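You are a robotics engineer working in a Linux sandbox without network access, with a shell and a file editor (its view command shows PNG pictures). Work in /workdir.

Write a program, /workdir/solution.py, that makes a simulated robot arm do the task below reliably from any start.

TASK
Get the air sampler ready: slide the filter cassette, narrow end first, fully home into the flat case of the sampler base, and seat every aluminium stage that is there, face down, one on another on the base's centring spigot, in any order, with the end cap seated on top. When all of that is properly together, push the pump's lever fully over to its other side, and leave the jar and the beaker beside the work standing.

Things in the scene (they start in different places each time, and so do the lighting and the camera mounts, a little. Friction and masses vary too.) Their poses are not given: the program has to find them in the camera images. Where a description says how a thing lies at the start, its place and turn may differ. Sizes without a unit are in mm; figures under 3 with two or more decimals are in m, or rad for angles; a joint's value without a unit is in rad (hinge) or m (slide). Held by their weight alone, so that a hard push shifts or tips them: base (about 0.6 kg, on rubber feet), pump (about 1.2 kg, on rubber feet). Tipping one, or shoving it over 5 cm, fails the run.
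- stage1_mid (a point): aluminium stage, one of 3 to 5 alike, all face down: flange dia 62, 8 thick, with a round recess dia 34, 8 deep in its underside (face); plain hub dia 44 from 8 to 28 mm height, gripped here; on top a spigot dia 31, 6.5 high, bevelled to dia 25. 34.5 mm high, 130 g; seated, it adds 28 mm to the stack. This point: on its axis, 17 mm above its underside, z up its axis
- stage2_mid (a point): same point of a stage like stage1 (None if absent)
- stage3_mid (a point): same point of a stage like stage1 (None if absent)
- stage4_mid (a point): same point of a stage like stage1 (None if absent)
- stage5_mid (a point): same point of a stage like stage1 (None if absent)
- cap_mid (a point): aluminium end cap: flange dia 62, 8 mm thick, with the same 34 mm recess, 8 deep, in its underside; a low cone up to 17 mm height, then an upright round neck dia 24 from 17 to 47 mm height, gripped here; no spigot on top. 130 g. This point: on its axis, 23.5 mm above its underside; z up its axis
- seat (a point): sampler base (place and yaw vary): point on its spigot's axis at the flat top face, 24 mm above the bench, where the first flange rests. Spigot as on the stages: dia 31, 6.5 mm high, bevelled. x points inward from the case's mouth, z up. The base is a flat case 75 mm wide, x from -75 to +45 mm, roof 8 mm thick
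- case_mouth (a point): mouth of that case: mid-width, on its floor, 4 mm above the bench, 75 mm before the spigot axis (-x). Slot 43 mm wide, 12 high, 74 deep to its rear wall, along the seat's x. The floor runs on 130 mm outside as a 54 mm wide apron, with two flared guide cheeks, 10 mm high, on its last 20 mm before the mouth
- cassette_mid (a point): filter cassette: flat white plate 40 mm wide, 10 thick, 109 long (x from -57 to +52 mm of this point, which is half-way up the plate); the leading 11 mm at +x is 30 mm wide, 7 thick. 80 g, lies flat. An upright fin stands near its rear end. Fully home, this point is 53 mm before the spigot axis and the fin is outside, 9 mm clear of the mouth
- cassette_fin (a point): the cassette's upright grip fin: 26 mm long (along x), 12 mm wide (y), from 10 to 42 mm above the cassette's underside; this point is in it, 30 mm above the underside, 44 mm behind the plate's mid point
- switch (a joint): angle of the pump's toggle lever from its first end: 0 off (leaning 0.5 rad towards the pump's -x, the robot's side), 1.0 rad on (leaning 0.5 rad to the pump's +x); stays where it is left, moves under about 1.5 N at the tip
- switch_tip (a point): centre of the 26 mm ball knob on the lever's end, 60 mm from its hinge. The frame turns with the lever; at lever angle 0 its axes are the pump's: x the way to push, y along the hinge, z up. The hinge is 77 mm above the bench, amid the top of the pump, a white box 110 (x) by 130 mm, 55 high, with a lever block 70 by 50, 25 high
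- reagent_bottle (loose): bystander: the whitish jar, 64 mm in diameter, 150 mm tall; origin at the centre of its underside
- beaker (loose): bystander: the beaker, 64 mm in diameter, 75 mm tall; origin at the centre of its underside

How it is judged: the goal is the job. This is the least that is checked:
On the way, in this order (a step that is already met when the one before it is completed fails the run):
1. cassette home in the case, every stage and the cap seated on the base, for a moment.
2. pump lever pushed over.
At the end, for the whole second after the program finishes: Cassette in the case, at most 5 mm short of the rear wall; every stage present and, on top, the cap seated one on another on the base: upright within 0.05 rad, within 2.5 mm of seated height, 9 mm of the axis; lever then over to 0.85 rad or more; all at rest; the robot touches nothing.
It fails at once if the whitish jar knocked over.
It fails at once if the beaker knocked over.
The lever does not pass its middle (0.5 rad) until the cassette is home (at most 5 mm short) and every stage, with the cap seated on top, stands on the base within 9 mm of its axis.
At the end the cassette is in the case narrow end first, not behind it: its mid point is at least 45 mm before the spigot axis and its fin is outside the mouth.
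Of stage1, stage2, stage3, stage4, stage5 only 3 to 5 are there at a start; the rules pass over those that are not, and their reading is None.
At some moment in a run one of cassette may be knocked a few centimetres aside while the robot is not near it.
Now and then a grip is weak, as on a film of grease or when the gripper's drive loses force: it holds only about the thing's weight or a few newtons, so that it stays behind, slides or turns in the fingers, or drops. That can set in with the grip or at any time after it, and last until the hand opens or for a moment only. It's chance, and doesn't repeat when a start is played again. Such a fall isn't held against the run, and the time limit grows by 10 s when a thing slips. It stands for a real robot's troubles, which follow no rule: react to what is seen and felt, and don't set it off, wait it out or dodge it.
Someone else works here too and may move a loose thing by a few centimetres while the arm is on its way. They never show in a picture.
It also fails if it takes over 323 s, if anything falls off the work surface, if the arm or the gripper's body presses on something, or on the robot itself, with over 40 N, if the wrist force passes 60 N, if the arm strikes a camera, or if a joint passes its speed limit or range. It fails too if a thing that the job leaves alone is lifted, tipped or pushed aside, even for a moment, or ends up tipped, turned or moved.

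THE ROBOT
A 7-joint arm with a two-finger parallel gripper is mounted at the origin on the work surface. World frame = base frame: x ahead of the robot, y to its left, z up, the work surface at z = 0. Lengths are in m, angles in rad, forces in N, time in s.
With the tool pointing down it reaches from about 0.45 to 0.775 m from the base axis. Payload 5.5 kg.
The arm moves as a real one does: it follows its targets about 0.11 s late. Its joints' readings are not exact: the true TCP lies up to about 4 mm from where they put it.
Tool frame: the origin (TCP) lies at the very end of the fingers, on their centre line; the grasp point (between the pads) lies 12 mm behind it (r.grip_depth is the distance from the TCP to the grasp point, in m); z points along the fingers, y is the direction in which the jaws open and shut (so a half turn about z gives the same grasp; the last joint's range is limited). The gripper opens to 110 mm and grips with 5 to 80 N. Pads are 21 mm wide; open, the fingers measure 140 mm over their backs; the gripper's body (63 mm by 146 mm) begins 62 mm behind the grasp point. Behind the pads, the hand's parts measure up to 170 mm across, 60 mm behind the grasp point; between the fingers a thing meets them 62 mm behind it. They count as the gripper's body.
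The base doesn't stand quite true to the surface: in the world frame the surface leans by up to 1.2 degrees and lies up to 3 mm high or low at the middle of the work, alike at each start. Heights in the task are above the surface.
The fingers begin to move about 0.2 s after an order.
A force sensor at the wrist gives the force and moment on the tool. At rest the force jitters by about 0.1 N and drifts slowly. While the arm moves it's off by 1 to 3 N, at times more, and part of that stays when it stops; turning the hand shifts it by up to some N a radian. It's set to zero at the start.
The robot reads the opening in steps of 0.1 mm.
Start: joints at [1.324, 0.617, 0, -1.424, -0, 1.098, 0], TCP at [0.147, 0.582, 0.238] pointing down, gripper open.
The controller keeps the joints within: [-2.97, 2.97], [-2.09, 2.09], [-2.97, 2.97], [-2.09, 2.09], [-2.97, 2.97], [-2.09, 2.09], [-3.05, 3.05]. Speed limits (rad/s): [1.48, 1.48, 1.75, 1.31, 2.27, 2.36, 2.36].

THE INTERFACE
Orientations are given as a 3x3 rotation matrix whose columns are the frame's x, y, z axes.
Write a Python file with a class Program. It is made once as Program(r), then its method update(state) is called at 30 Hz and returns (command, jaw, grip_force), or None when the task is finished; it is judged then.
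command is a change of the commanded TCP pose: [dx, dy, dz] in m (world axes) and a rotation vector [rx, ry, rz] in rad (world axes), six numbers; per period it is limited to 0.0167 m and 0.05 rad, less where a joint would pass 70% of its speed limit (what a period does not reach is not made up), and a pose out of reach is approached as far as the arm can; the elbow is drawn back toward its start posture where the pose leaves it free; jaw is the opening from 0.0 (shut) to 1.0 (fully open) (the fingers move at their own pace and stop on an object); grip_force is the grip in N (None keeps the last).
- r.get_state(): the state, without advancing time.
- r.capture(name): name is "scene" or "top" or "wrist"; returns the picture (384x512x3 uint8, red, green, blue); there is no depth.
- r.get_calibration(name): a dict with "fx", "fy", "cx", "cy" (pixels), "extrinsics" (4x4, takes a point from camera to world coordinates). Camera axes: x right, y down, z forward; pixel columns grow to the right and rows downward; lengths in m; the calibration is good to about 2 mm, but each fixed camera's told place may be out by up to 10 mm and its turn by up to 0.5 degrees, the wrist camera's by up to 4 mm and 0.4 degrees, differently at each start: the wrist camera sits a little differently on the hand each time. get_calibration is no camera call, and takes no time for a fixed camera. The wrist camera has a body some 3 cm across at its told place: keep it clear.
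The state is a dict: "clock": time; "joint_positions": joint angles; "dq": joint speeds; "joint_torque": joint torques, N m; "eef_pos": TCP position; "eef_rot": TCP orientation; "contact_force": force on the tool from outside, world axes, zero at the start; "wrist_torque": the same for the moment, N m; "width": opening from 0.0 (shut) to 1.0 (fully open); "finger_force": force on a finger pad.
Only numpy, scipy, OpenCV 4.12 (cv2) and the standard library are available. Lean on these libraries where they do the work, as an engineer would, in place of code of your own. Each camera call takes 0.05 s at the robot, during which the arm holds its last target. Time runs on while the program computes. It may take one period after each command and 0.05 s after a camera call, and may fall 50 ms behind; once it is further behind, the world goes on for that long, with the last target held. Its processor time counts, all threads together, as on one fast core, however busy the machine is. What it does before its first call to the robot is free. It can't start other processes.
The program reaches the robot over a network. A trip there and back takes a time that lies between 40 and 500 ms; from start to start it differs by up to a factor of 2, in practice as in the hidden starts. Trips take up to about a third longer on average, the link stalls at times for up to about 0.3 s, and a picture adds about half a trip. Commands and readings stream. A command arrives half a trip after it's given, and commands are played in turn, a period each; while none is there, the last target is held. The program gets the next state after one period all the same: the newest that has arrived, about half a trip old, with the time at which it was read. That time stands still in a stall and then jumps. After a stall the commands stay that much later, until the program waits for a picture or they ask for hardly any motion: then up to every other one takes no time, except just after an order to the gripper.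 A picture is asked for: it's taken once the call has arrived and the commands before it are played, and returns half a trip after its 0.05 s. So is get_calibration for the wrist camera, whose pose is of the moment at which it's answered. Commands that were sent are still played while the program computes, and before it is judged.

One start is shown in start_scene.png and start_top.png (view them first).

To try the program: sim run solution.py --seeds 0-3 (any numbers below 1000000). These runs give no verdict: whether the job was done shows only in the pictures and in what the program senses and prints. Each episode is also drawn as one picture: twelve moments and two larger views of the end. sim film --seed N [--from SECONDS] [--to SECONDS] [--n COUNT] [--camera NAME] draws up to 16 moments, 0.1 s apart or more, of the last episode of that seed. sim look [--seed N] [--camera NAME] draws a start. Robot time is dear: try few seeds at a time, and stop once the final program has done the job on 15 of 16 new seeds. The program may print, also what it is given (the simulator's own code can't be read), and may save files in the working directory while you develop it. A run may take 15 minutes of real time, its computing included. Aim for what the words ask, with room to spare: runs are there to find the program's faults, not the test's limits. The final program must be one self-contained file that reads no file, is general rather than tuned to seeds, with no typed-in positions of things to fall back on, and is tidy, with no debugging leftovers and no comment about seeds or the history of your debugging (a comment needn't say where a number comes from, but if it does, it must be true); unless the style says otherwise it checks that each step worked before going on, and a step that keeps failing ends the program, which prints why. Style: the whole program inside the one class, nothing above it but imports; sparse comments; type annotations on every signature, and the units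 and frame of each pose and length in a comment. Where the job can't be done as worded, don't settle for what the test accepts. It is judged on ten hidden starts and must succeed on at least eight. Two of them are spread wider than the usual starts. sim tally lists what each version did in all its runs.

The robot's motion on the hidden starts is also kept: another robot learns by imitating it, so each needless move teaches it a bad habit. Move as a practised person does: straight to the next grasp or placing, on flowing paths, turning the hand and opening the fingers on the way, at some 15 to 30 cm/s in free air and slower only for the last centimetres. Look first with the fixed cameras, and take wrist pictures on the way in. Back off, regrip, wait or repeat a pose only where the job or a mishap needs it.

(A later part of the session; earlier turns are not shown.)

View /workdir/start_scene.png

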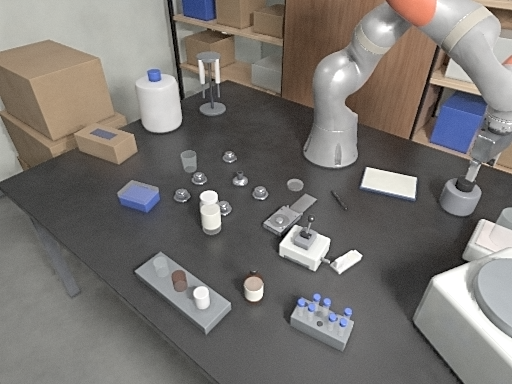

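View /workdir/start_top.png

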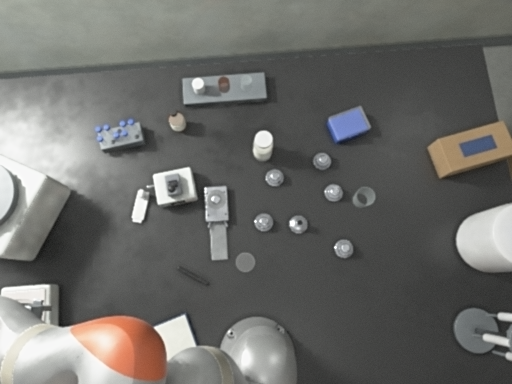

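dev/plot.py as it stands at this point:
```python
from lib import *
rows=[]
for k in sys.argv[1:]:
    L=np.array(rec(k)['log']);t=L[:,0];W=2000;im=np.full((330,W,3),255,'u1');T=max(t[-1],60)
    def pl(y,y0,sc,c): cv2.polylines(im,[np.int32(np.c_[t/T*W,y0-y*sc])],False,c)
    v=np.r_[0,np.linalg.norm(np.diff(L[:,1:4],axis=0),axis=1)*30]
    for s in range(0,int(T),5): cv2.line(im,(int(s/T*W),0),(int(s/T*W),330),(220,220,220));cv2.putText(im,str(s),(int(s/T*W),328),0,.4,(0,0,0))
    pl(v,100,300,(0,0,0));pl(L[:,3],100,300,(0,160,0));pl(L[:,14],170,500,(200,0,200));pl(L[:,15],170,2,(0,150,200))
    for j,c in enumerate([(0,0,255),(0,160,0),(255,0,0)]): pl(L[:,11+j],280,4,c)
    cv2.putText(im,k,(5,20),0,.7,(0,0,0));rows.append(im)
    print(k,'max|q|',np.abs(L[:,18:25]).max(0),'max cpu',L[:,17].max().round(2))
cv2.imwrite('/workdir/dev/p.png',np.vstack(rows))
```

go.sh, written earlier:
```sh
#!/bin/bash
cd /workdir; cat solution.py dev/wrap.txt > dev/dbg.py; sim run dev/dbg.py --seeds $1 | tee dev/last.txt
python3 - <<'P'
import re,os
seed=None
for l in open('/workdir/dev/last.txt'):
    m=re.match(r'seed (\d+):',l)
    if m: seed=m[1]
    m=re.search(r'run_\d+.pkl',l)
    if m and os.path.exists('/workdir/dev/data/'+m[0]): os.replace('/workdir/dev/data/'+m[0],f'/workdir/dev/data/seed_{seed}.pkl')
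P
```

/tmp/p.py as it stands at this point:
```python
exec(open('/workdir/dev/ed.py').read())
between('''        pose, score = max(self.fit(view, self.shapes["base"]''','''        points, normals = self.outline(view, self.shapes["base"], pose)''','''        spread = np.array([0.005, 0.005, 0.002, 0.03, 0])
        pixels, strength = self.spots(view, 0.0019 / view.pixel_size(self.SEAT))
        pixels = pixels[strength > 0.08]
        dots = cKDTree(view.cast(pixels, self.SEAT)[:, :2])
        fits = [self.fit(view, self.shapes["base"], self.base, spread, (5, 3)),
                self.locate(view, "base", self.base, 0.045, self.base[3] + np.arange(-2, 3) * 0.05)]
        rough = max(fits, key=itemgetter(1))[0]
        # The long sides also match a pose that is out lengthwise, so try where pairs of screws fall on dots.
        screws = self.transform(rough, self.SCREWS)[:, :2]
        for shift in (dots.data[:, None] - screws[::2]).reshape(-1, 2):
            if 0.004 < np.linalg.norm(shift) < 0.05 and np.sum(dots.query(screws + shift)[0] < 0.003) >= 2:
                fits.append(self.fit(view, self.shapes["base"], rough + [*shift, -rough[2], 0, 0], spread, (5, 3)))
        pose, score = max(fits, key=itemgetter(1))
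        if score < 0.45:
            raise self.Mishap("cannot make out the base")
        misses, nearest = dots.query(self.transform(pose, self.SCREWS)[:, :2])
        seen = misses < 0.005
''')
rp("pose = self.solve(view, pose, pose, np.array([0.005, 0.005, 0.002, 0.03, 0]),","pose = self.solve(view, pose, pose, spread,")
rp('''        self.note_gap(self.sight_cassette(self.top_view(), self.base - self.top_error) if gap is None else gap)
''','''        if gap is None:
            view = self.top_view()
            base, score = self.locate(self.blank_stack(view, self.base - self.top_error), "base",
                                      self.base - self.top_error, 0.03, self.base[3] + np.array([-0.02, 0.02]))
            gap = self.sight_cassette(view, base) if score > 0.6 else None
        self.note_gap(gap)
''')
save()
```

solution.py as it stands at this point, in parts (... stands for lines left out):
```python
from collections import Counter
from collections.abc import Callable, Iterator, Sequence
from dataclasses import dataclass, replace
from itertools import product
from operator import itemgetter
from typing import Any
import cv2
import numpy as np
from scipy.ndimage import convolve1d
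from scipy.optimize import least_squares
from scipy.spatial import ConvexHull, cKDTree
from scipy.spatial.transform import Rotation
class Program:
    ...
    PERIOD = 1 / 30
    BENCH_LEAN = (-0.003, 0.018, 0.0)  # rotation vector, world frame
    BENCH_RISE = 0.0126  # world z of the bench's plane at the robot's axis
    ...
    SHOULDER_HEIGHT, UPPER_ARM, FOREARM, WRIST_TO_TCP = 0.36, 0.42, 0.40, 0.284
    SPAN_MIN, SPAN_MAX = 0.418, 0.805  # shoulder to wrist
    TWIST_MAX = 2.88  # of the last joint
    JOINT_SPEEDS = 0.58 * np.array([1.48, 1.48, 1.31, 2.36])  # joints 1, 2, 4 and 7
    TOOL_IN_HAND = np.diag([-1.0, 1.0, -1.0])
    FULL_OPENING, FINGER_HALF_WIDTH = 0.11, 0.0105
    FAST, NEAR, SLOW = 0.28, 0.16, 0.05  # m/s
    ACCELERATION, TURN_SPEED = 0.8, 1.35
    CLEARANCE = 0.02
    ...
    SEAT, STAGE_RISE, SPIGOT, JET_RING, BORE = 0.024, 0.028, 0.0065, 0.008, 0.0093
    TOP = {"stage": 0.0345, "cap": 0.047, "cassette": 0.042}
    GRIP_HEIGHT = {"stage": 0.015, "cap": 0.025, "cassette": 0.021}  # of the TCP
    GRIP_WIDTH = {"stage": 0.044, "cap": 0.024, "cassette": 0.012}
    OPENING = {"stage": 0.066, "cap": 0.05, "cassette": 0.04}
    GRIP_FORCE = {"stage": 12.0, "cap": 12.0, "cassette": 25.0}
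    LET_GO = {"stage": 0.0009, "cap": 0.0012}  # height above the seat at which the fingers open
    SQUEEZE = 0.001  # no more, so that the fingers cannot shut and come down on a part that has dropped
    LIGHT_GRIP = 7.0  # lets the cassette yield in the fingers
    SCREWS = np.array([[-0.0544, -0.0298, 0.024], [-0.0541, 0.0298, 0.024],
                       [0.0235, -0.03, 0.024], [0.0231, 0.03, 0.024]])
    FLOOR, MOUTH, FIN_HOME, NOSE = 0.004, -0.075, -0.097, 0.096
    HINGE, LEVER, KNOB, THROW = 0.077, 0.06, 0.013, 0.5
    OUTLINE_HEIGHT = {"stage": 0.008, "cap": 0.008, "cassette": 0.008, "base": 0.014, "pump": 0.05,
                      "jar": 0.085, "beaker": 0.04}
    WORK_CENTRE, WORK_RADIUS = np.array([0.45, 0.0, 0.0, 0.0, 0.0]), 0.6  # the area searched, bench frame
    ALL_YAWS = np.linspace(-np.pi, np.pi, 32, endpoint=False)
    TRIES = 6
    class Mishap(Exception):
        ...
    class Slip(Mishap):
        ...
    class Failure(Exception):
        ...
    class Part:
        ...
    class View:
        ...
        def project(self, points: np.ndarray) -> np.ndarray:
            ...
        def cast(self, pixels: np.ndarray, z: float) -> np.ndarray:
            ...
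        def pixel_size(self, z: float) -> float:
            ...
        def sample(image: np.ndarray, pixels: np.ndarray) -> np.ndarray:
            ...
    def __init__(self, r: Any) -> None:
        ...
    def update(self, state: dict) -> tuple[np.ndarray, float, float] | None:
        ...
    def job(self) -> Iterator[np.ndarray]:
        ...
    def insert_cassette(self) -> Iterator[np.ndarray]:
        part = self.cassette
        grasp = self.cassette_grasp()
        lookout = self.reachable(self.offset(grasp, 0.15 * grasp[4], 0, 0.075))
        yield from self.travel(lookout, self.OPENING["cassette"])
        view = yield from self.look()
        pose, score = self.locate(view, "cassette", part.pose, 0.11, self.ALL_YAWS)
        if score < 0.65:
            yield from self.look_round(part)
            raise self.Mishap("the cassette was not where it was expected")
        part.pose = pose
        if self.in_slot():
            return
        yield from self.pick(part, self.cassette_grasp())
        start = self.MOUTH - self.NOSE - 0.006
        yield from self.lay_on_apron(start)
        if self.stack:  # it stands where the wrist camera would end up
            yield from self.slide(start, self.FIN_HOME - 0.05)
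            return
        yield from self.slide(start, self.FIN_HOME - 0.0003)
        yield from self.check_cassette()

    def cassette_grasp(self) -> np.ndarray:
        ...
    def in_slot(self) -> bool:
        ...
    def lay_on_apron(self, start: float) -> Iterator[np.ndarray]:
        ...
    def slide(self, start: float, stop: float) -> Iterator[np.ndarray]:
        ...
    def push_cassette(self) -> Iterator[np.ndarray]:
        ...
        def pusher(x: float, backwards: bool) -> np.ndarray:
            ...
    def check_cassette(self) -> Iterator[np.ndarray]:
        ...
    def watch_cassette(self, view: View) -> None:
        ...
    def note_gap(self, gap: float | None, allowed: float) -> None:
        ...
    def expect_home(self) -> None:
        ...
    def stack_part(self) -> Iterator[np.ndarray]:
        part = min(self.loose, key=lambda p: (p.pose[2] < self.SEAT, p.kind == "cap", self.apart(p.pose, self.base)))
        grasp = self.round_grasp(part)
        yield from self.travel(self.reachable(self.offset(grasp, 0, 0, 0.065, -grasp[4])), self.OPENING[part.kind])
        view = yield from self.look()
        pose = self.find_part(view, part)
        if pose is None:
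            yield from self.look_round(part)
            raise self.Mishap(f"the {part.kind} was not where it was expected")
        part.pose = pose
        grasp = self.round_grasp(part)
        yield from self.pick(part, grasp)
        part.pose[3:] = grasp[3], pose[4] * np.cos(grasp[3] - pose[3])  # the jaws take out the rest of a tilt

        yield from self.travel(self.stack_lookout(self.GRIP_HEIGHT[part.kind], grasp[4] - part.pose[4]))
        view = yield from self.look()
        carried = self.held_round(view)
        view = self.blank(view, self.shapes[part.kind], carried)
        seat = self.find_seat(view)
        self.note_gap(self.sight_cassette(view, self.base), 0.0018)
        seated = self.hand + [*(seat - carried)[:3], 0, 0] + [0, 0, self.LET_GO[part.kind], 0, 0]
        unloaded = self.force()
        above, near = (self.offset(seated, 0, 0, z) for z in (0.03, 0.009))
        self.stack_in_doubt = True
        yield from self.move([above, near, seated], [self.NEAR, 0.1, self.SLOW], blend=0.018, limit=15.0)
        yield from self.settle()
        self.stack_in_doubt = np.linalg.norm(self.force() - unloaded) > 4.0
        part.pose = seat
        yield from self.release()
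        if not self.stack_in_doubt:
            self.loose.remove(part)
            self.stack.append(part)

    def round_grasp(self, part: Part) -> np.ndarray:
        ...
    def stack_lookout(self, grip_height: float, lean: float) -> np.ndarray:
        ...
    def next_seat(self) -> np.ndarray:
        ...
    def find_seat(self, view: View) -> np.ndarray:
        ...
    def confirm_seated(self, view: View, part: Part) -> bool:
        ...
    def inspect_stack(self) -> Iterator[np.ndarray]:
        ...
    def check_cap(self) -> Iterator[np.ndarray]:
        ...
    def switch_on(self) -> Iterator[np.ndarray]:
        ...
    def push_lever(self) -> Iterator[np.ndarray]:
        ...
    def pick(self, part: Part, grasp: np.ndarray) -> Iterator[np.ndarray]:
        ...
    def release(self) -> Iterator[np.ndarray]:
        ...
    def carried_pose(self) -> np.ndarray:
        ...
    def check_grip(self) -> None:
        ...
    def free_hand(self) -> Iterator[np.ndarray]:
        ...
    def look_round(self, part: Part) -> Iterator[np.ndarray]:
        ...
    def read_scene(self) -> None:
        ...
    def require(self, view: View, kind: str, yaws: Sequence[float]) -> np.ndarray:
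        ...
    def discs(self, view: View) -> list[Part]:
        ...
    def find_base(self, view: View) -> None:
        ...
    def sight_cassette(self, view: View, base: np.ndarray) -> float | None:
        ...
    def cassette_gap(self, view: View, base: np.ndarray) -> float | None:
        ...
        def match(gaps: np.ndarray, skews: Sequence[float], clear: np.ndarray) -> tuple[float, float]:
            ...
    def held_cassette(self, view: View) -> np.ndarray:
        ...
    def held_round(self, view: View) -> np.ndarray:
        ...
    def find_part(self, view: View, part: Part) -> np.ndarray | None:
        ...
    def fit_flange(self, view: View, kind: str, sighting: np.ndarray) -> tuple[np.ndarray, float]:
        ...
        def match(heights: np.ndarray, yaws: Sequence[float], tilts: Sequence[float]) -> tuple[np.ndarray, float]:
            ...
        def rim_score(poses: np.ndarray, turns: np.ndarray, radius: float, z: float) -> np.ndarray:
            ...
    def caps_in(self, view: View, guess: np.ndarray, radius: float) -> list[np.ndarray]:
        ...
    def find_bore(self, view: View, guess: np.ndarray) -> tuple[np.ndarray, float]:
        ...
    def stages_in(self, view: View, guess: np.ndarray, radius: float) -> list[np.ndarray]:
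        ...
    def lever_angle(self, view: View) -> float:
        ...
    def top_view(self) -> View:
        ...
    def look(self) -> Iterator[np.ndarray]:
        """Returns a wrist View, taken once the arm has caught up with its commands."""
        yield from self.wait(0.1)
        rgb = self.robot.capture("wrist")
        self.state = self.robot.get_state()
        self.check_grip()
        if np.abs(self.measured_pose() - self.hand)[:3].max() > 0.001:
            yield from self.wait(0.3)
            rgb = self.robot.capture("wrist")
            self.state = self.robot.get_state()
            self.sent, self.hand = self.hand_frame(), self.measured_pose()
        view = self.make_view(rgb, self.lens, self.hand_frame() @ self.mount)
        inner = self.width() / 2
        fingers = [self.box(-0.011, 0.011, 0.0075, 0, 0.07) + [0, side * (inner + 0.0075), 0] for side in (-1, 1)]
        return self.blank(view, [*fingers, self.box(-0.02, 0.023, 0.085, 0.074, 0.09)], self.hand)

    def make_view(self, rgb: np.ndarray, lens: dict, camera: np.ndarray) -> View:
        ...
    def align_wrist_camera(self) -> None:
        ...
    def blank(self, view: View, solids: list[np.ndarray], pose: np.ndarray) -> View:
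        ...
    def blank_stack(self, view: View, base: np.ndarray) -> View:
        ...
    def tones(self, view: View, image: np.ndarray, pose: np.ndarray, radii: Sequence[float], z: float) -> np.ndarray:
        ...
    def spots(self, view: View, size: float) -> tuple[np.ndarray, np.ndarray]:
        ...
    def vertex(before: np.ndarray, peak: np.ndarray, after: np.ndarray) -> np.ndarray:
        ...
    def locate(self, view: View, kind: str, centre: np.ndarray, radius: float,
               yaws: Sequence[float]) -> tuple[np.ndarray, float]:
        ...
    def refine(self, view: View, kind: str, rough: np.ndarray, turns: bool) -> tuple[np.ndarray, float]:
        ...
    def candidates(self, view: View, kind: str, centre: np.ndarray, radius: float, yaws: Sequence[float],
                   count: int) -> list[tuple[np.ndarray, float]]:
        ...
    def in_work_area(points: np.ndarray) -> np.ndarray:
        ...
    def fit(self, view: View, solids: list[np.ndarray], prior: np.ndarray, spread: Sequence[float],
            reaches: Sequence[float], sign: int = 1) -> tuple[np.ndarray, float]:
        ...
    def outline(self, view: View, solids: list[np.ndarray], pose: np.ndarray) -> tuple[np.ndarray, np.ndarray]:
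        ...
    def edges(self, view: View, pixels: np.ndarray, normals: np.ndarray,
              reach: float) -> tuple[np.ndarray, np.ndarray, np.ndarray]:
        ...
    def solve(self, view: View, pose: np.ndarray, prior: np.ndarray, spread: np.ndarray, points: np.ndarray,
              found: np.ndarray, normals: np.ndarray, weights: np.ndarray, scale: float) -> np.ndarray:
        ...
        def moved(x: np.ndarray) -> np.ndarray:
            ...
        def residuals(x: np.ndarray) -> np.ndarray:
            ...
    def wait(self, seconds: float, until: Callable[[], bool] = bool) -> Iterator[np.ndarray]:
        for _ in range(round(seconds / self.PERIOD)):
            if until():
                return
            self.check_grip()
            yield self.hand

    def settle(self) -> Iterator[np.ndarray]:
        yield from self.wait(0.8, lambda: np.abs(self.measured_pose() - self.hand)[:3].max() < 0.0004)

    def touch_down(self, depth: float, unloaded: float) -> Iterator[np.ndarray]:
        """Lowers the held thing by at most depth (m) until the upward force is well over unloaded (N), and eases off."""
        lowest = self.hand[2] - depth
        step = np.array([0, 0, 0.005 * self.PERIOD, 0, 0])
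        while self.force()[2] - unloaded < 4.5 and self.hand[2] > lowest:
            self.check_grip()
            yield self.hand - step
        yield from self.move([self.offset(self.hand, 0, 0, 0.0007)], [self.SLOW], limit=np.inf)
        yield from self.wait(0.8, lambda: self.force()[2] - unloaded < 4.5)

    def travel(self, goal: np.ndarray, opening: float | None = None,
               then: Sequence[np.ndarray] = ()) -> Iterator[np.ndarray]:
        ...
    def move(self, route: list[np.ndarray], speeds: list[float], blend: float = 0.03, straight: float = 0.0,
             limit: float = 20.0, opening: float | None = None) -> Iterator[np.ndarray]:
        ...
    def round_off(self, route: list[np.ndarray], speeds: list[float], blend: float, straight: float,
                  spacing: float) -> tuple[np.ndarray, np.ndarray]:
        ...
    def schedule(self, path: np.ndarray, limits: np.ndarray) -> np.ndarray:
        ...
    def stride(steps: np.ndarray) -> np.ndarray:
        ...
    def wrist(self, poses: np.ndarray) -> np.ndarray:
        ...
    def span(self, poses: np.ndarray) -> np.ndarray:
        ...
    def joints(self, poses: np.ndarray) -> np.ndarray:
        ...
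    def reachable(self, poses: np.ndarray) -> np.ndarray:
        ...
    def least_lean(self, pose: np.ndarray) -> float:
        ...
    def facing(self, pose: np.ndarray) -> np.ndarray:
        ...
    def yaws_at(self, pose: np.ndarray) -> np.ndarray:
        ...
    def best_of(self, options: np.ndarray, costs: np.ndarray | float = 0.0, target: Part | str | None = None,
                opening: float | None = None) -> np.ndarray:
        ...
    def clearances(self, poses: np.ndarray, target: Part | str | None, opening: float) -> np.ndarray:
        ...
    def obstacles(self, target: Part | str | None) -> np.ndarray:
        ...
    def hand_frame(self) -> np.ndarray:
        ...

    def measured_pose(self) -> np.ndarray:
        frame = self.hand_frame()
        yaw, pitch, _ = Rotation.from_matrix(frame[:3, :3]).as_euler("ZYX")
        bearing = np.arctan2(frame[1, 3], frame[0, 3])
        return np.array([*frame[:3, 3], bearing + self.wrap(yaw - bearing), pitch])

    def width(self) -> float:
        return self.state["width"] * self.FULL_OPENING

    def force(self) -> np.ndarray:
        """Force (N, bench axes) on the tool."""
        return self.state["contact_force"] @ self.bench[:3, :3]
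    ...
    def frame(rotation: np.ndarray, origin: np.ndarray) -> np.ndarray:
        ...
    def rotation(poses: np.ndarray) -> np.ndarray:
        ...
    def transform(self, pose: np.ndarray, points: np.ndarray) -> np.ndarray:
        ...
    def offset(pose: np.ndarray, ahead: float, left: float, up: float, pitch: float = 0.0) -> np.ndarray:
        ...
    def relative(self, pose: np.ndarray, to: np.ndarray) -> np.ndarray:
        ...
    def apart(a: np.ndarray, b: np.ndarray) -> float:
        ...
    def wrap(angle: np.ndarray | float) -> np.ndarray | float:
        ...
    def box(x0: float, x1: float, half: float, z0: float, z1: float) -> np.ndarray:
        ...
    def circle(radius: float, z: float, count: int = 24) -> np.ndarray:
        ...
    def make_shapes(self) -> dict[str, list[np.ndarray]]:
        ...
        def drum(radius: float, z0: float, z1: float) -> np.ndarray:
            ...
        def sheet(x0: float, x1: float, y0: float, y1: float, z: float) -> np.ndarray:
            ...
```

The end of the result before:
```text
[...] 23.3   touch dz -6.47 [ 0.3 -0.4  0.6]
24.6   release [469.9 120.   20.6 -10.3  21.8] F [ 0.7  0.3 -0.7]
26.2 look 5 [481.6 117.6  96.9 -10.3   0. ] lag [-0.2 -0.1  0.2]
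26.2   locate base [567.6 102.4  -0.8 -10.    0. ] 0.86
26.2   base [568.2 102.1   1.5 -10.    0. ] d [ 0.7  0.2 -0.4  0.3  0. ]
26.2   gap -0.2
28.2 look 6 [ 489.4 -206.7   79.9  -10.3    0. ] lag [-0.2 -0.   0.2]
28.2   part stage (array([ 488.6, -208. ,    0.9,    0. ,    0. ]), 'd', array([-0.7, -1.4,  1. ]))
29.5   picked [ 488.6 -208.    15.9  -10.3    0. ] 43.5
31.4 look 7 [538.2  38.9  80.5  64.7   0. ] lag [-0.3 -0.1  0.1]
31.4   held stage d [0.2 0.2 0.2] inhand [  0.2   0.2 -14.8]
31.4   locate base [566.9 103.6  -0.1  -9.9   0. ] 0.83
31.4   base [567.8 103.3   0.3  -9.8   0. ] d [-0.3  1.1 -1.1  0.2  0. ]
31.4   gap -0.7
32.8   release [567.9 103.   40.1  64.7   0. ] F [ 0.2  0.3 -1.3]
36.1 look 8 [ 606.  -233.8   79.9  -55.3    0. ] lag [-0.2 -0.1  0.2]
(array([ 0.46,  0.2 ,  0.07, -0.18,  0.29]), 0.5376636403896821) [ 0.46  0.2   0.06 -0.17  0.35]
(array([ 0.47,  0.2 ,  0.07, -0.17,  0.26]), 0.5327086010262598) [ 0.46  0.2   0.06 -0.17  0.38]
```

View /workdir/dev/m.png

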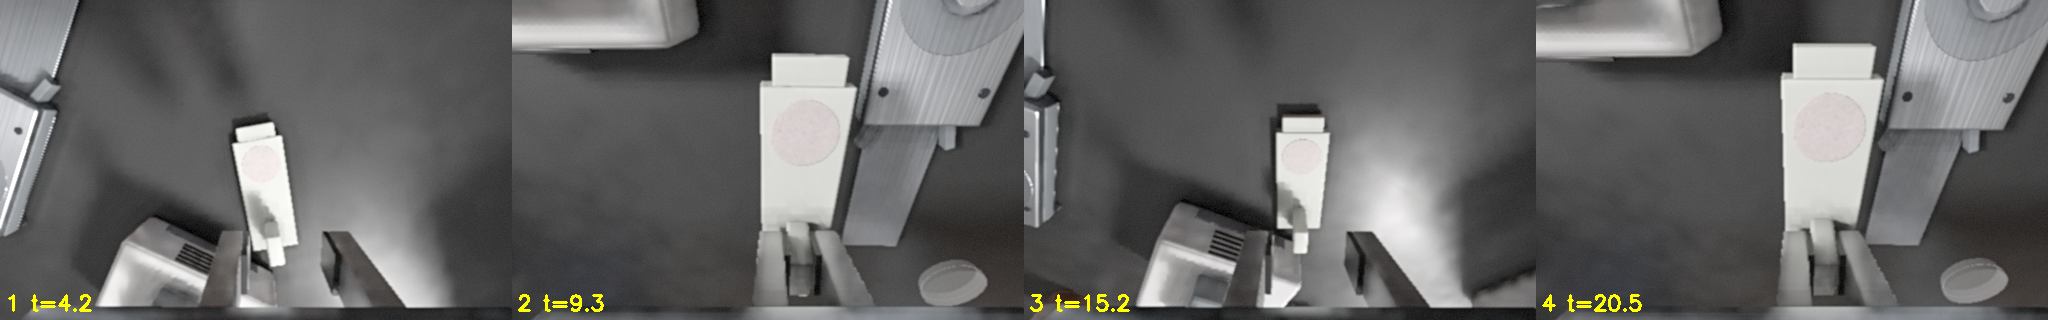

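```bash
cd /workdir && cat > /tmp/p.py <<'P'
exec(open('/workdir/dev/ed.py').read())
rp('''        yield from self.pick(part, self.cassette_grasp())
''','''        yield from self.pick(part, self.cassette_grasp())
        part.pose[3] = self.grasp[3]  # the jaws square it to the hand
''')
rp('''        yield from self.settle()
        self.stack_in_doubt = np.linalg.norm(self.force() - unloaded) > 4.0
''','''        yield from self.wait(0.8, lambda: self.lag() < 0.0004 or np.linalg.norm(self.force() - unloaded) > 8.0)
        self.stack_in_doubt = np.linalg.norm(self.force() - unloaded) > 4.0
''')
between('''    def settle(''','''    def touch_down''','')
rp("if np.abs(self.measured_pose() - self.hand)[:3].max() > 0.001:","if self.lag() > 0.001:")
rp('''    def width(self)''','''    def lag(self) -> float:
        """How far (m) the hand is from its commanded place, along the worst axis."""
        return float(np.abs(self.measured_pose() - self.hand)[:3].max())

    def width(self)''')
save()
P
python3 /tmp/p.py; grep -n settle solution.py; awk 'length>120{print FILENAME": "FNR": "length}' solution.py; dev/go.sh 24-29 | grep -v -e drawn -e run_ -e printed; cd dev; python3 plot.py 24 25 26 27 28 29
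```

View /workdir/dev/p.png

```text
solution.py: 562: 123
solution.py: 693: 122
solution.py: 753: 122
solution.py: 1024: 121
seed 24: ran (53.97 s, 0.39 s of it while the program computed)
  peaks (forces smoothed over 0.04 s; joint_speed as a share of its limit): {'wrist_N': 13.36, 'joint_speed': 0.57}; upsets: ['cassette was moved 35 mm at 2.0 s', 'cassette knocked at 43.3 s']
    switch_on: the cassette is 47 mm short of home
    Done: cassette home, 3 stages and the cap seated, pump on
seed 25: ran (64.25 s, 0.22 s of it while the program computed)
  peaks (forces smoothed over 0.04 s; joint_speed as a share of its limit): {'wrist_N': 5.3, 'joint_speed': 0.54}
    stack_part: the stage slipped from the fingers
    Done: cassette home, 5 stages and the cap seated, pump on
seed 26: ran (49.05 s, 0.47 s of it while the program computed)
  peaks (forces smoothed over 0.04 s; joint_speed as a share of its limit): {'wrist_N': 14.77, 'joint_speed': 0.58}; upsets: ['cassette knocked at 19.5 s']
    Done: cassette home, 3 stages and the cap seated, pump on
seed 27: stopped at 15.86 s: the force at the wrist passed 60 N (15.86 s, 0.55 s of it while the program computed)
  peaks (forces smoothed over 0.04 s; joint_speed as a share of its limit): {'wrist_N': 71.1, 'joint_speed': 0.52}; upsets: ['cassette was moved 32 mm at 2.3 s']
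seed 28: ran (67.33 s, 0.31 s of it while the program computed)
  peaks (forces smoothed over 0.04 s; joint_speed as a share of its limit): {'wrist_N': 14.97, 'joint_speed': 0.58}; upsets: ['cassette knocked at 48.4 s']
    stack_part: the stage slipped from the fingers
    Done: cassette home, 4 stages and the cap seated, pump on
seed 29: ran (67.07 s, 0.11 s of it while the program computed)
  peaks (forces smoothed over 0.04 s; joint_speed as a share of its limit): {'wrist_N': 12.74, 'joint_speed': 0.58}; upsets: ['cassette knocked at 50.3 s']
    Done: cassette home, 5 stages and the cap seated, pump on
6 run
24 max|q| [1.32 1.09 0.34 2.06 0.44 1.1  2.21] max cpu 0.78
25 max|q| [1.32 1.06 0.35 2.01 0.36 1.15 1.77] max cpu 0.95
26 max|q| [1.32 1.02 0.35 2.02 0.6  1.1  1.87] max cpu 0.94
Traceback (most recent call last):
  File "/workdir/dev/plot.py", line 4, in <module>
    L=np.array(rec(k)['log']);t=L[:,0];W=2000;im=np.full((330,W,3),255,'u1');T=max(t[-1],60)
               ~~~^^^
  File "/workdir/dev/lib.py", line 11, in rec
    def rec(k): return pickle.load(open(f'/workdir/dev/data/seed_{k}.pkl','rb'))
                                   ~~~~^^^^^^^^^^^^^^^^^^^^^^^^^^^^^^^^^^^^^^^^
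FileNotFoundError: [Errno 2] No such file or directory: '/workdir/dev/data/seed_27.pkl'
```

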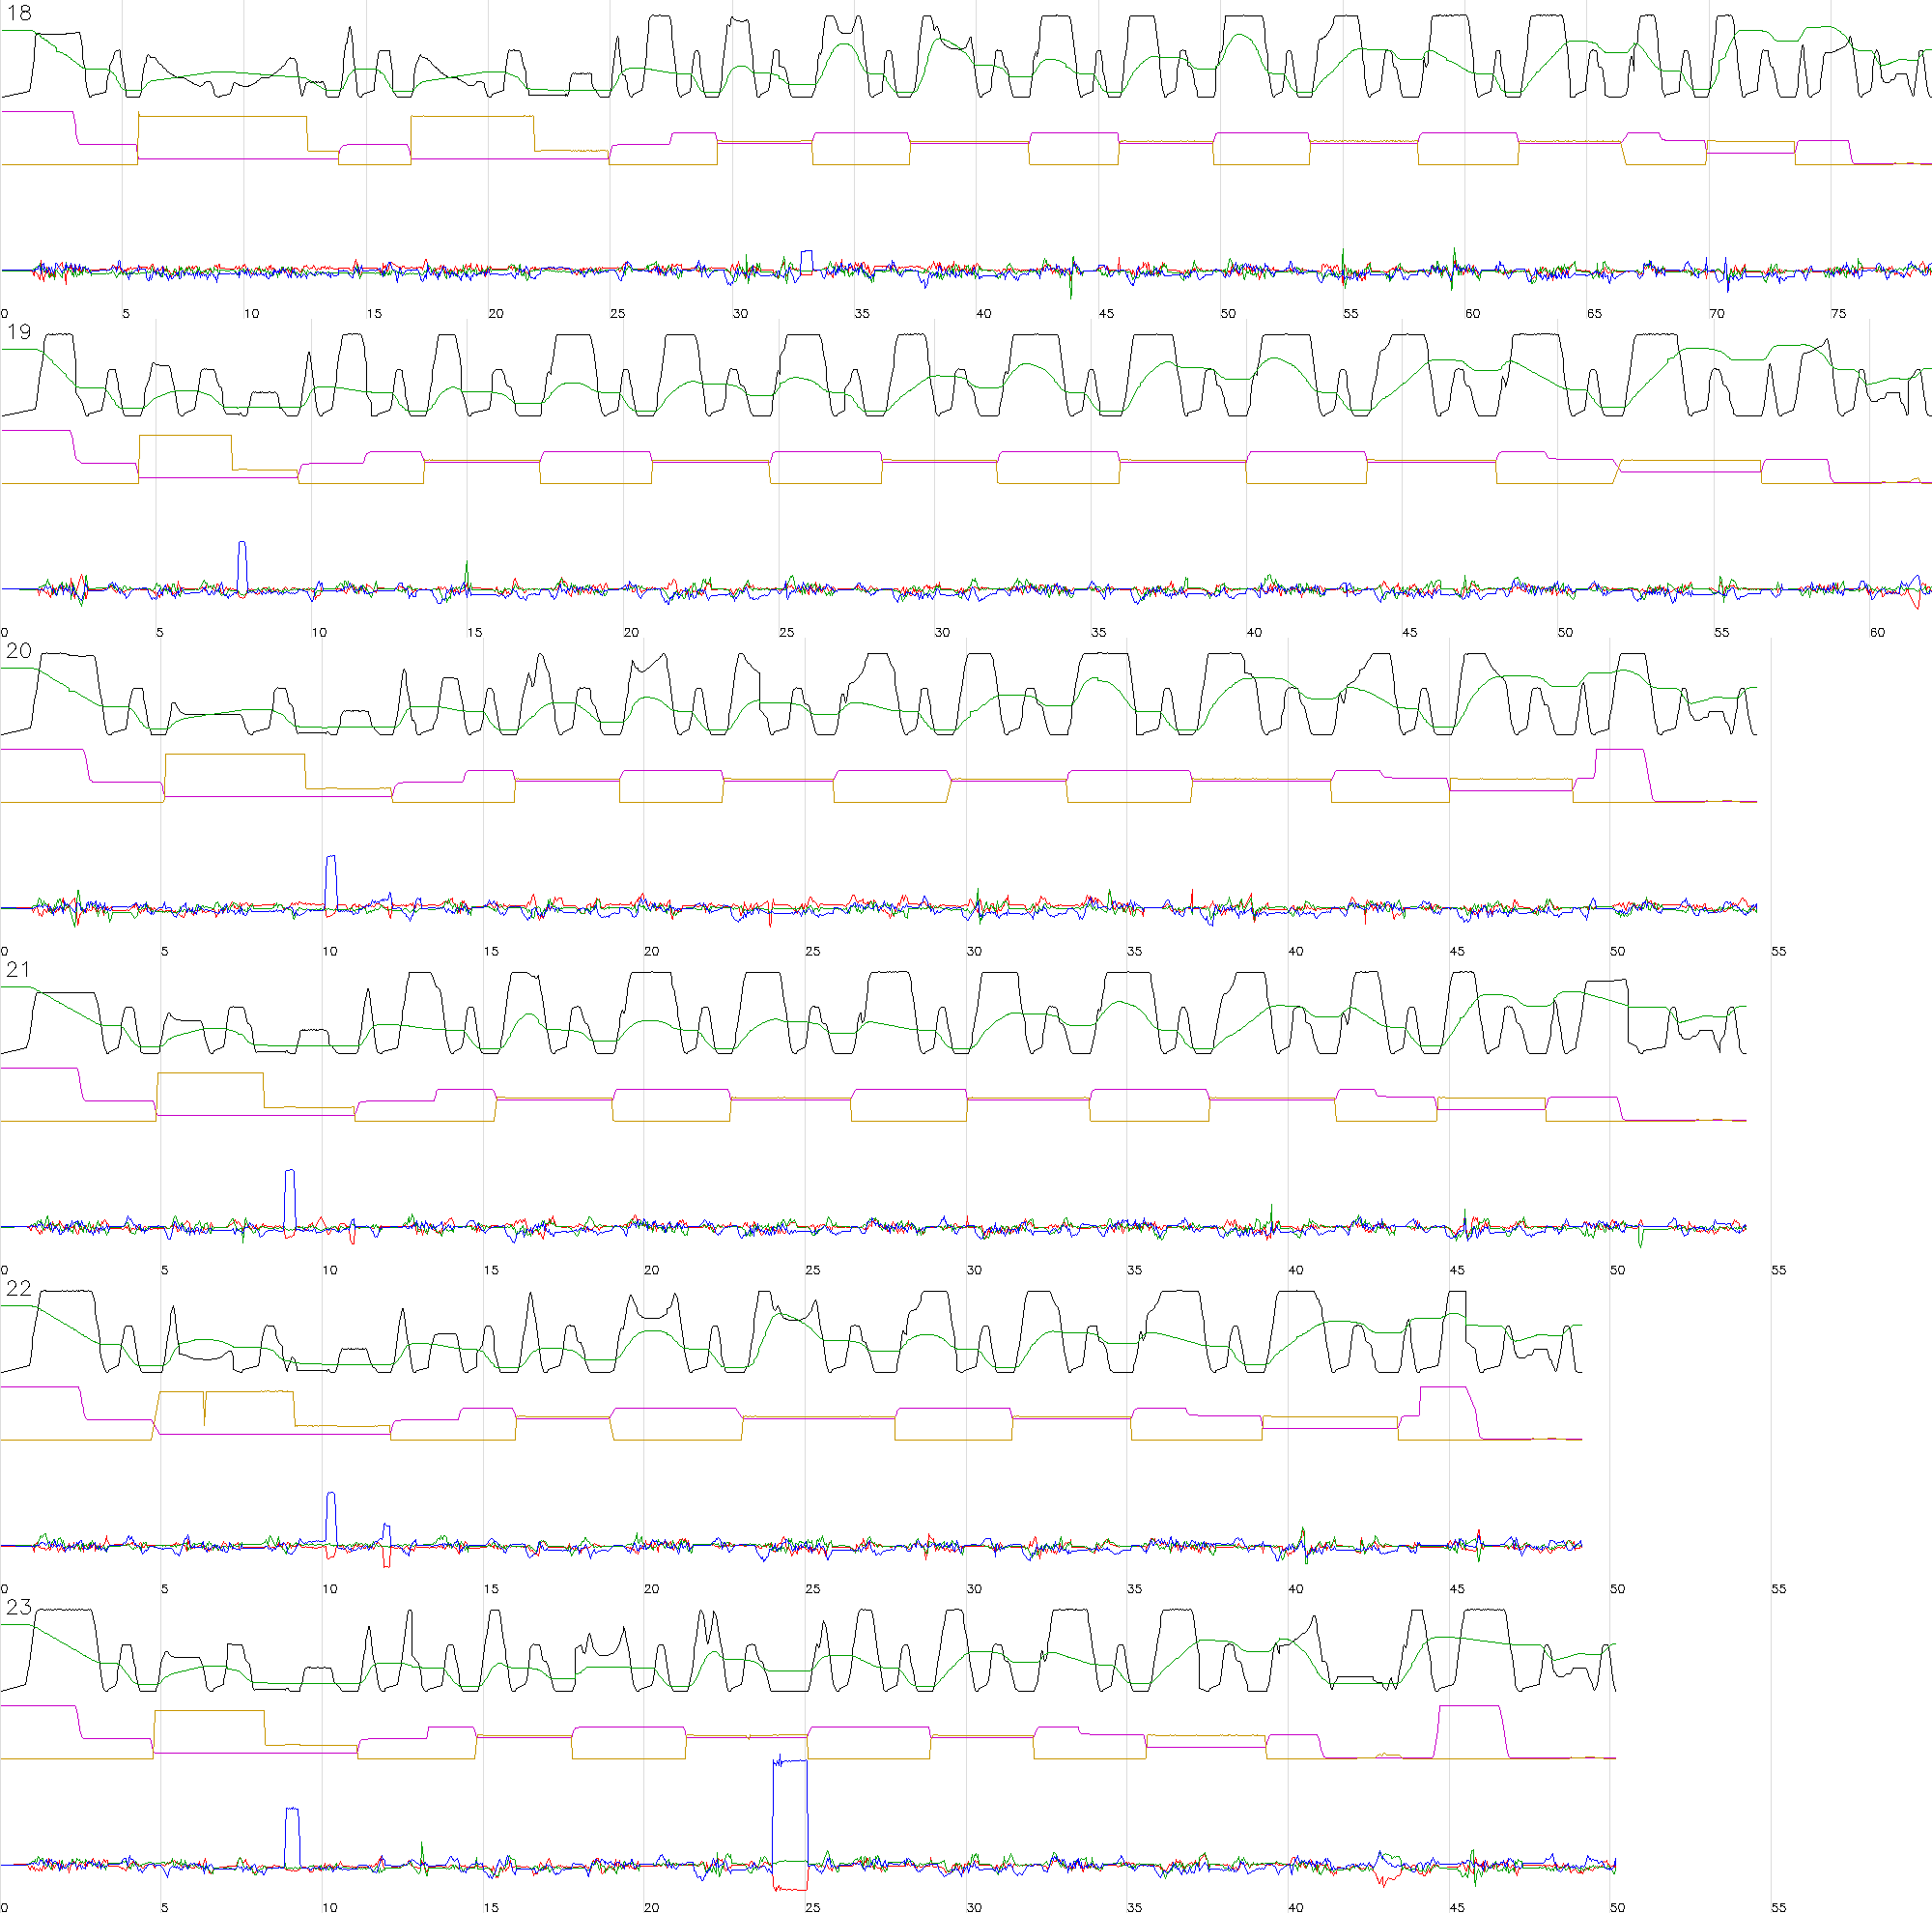

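```bash
cd /workdir; sim film --seed 27 --from 11 --to 15.9 --n 12; sim film --seed 27 --from 13.5 --to 15.9 --n 12 --camera wrist
```

```text
picture: /workdir/pics/part_3_27.png
picture: /workdir/pics/part_4_27.png
```

View /workdir/pics/part_3_27.png

View /workdir/pics/part_4_27.png

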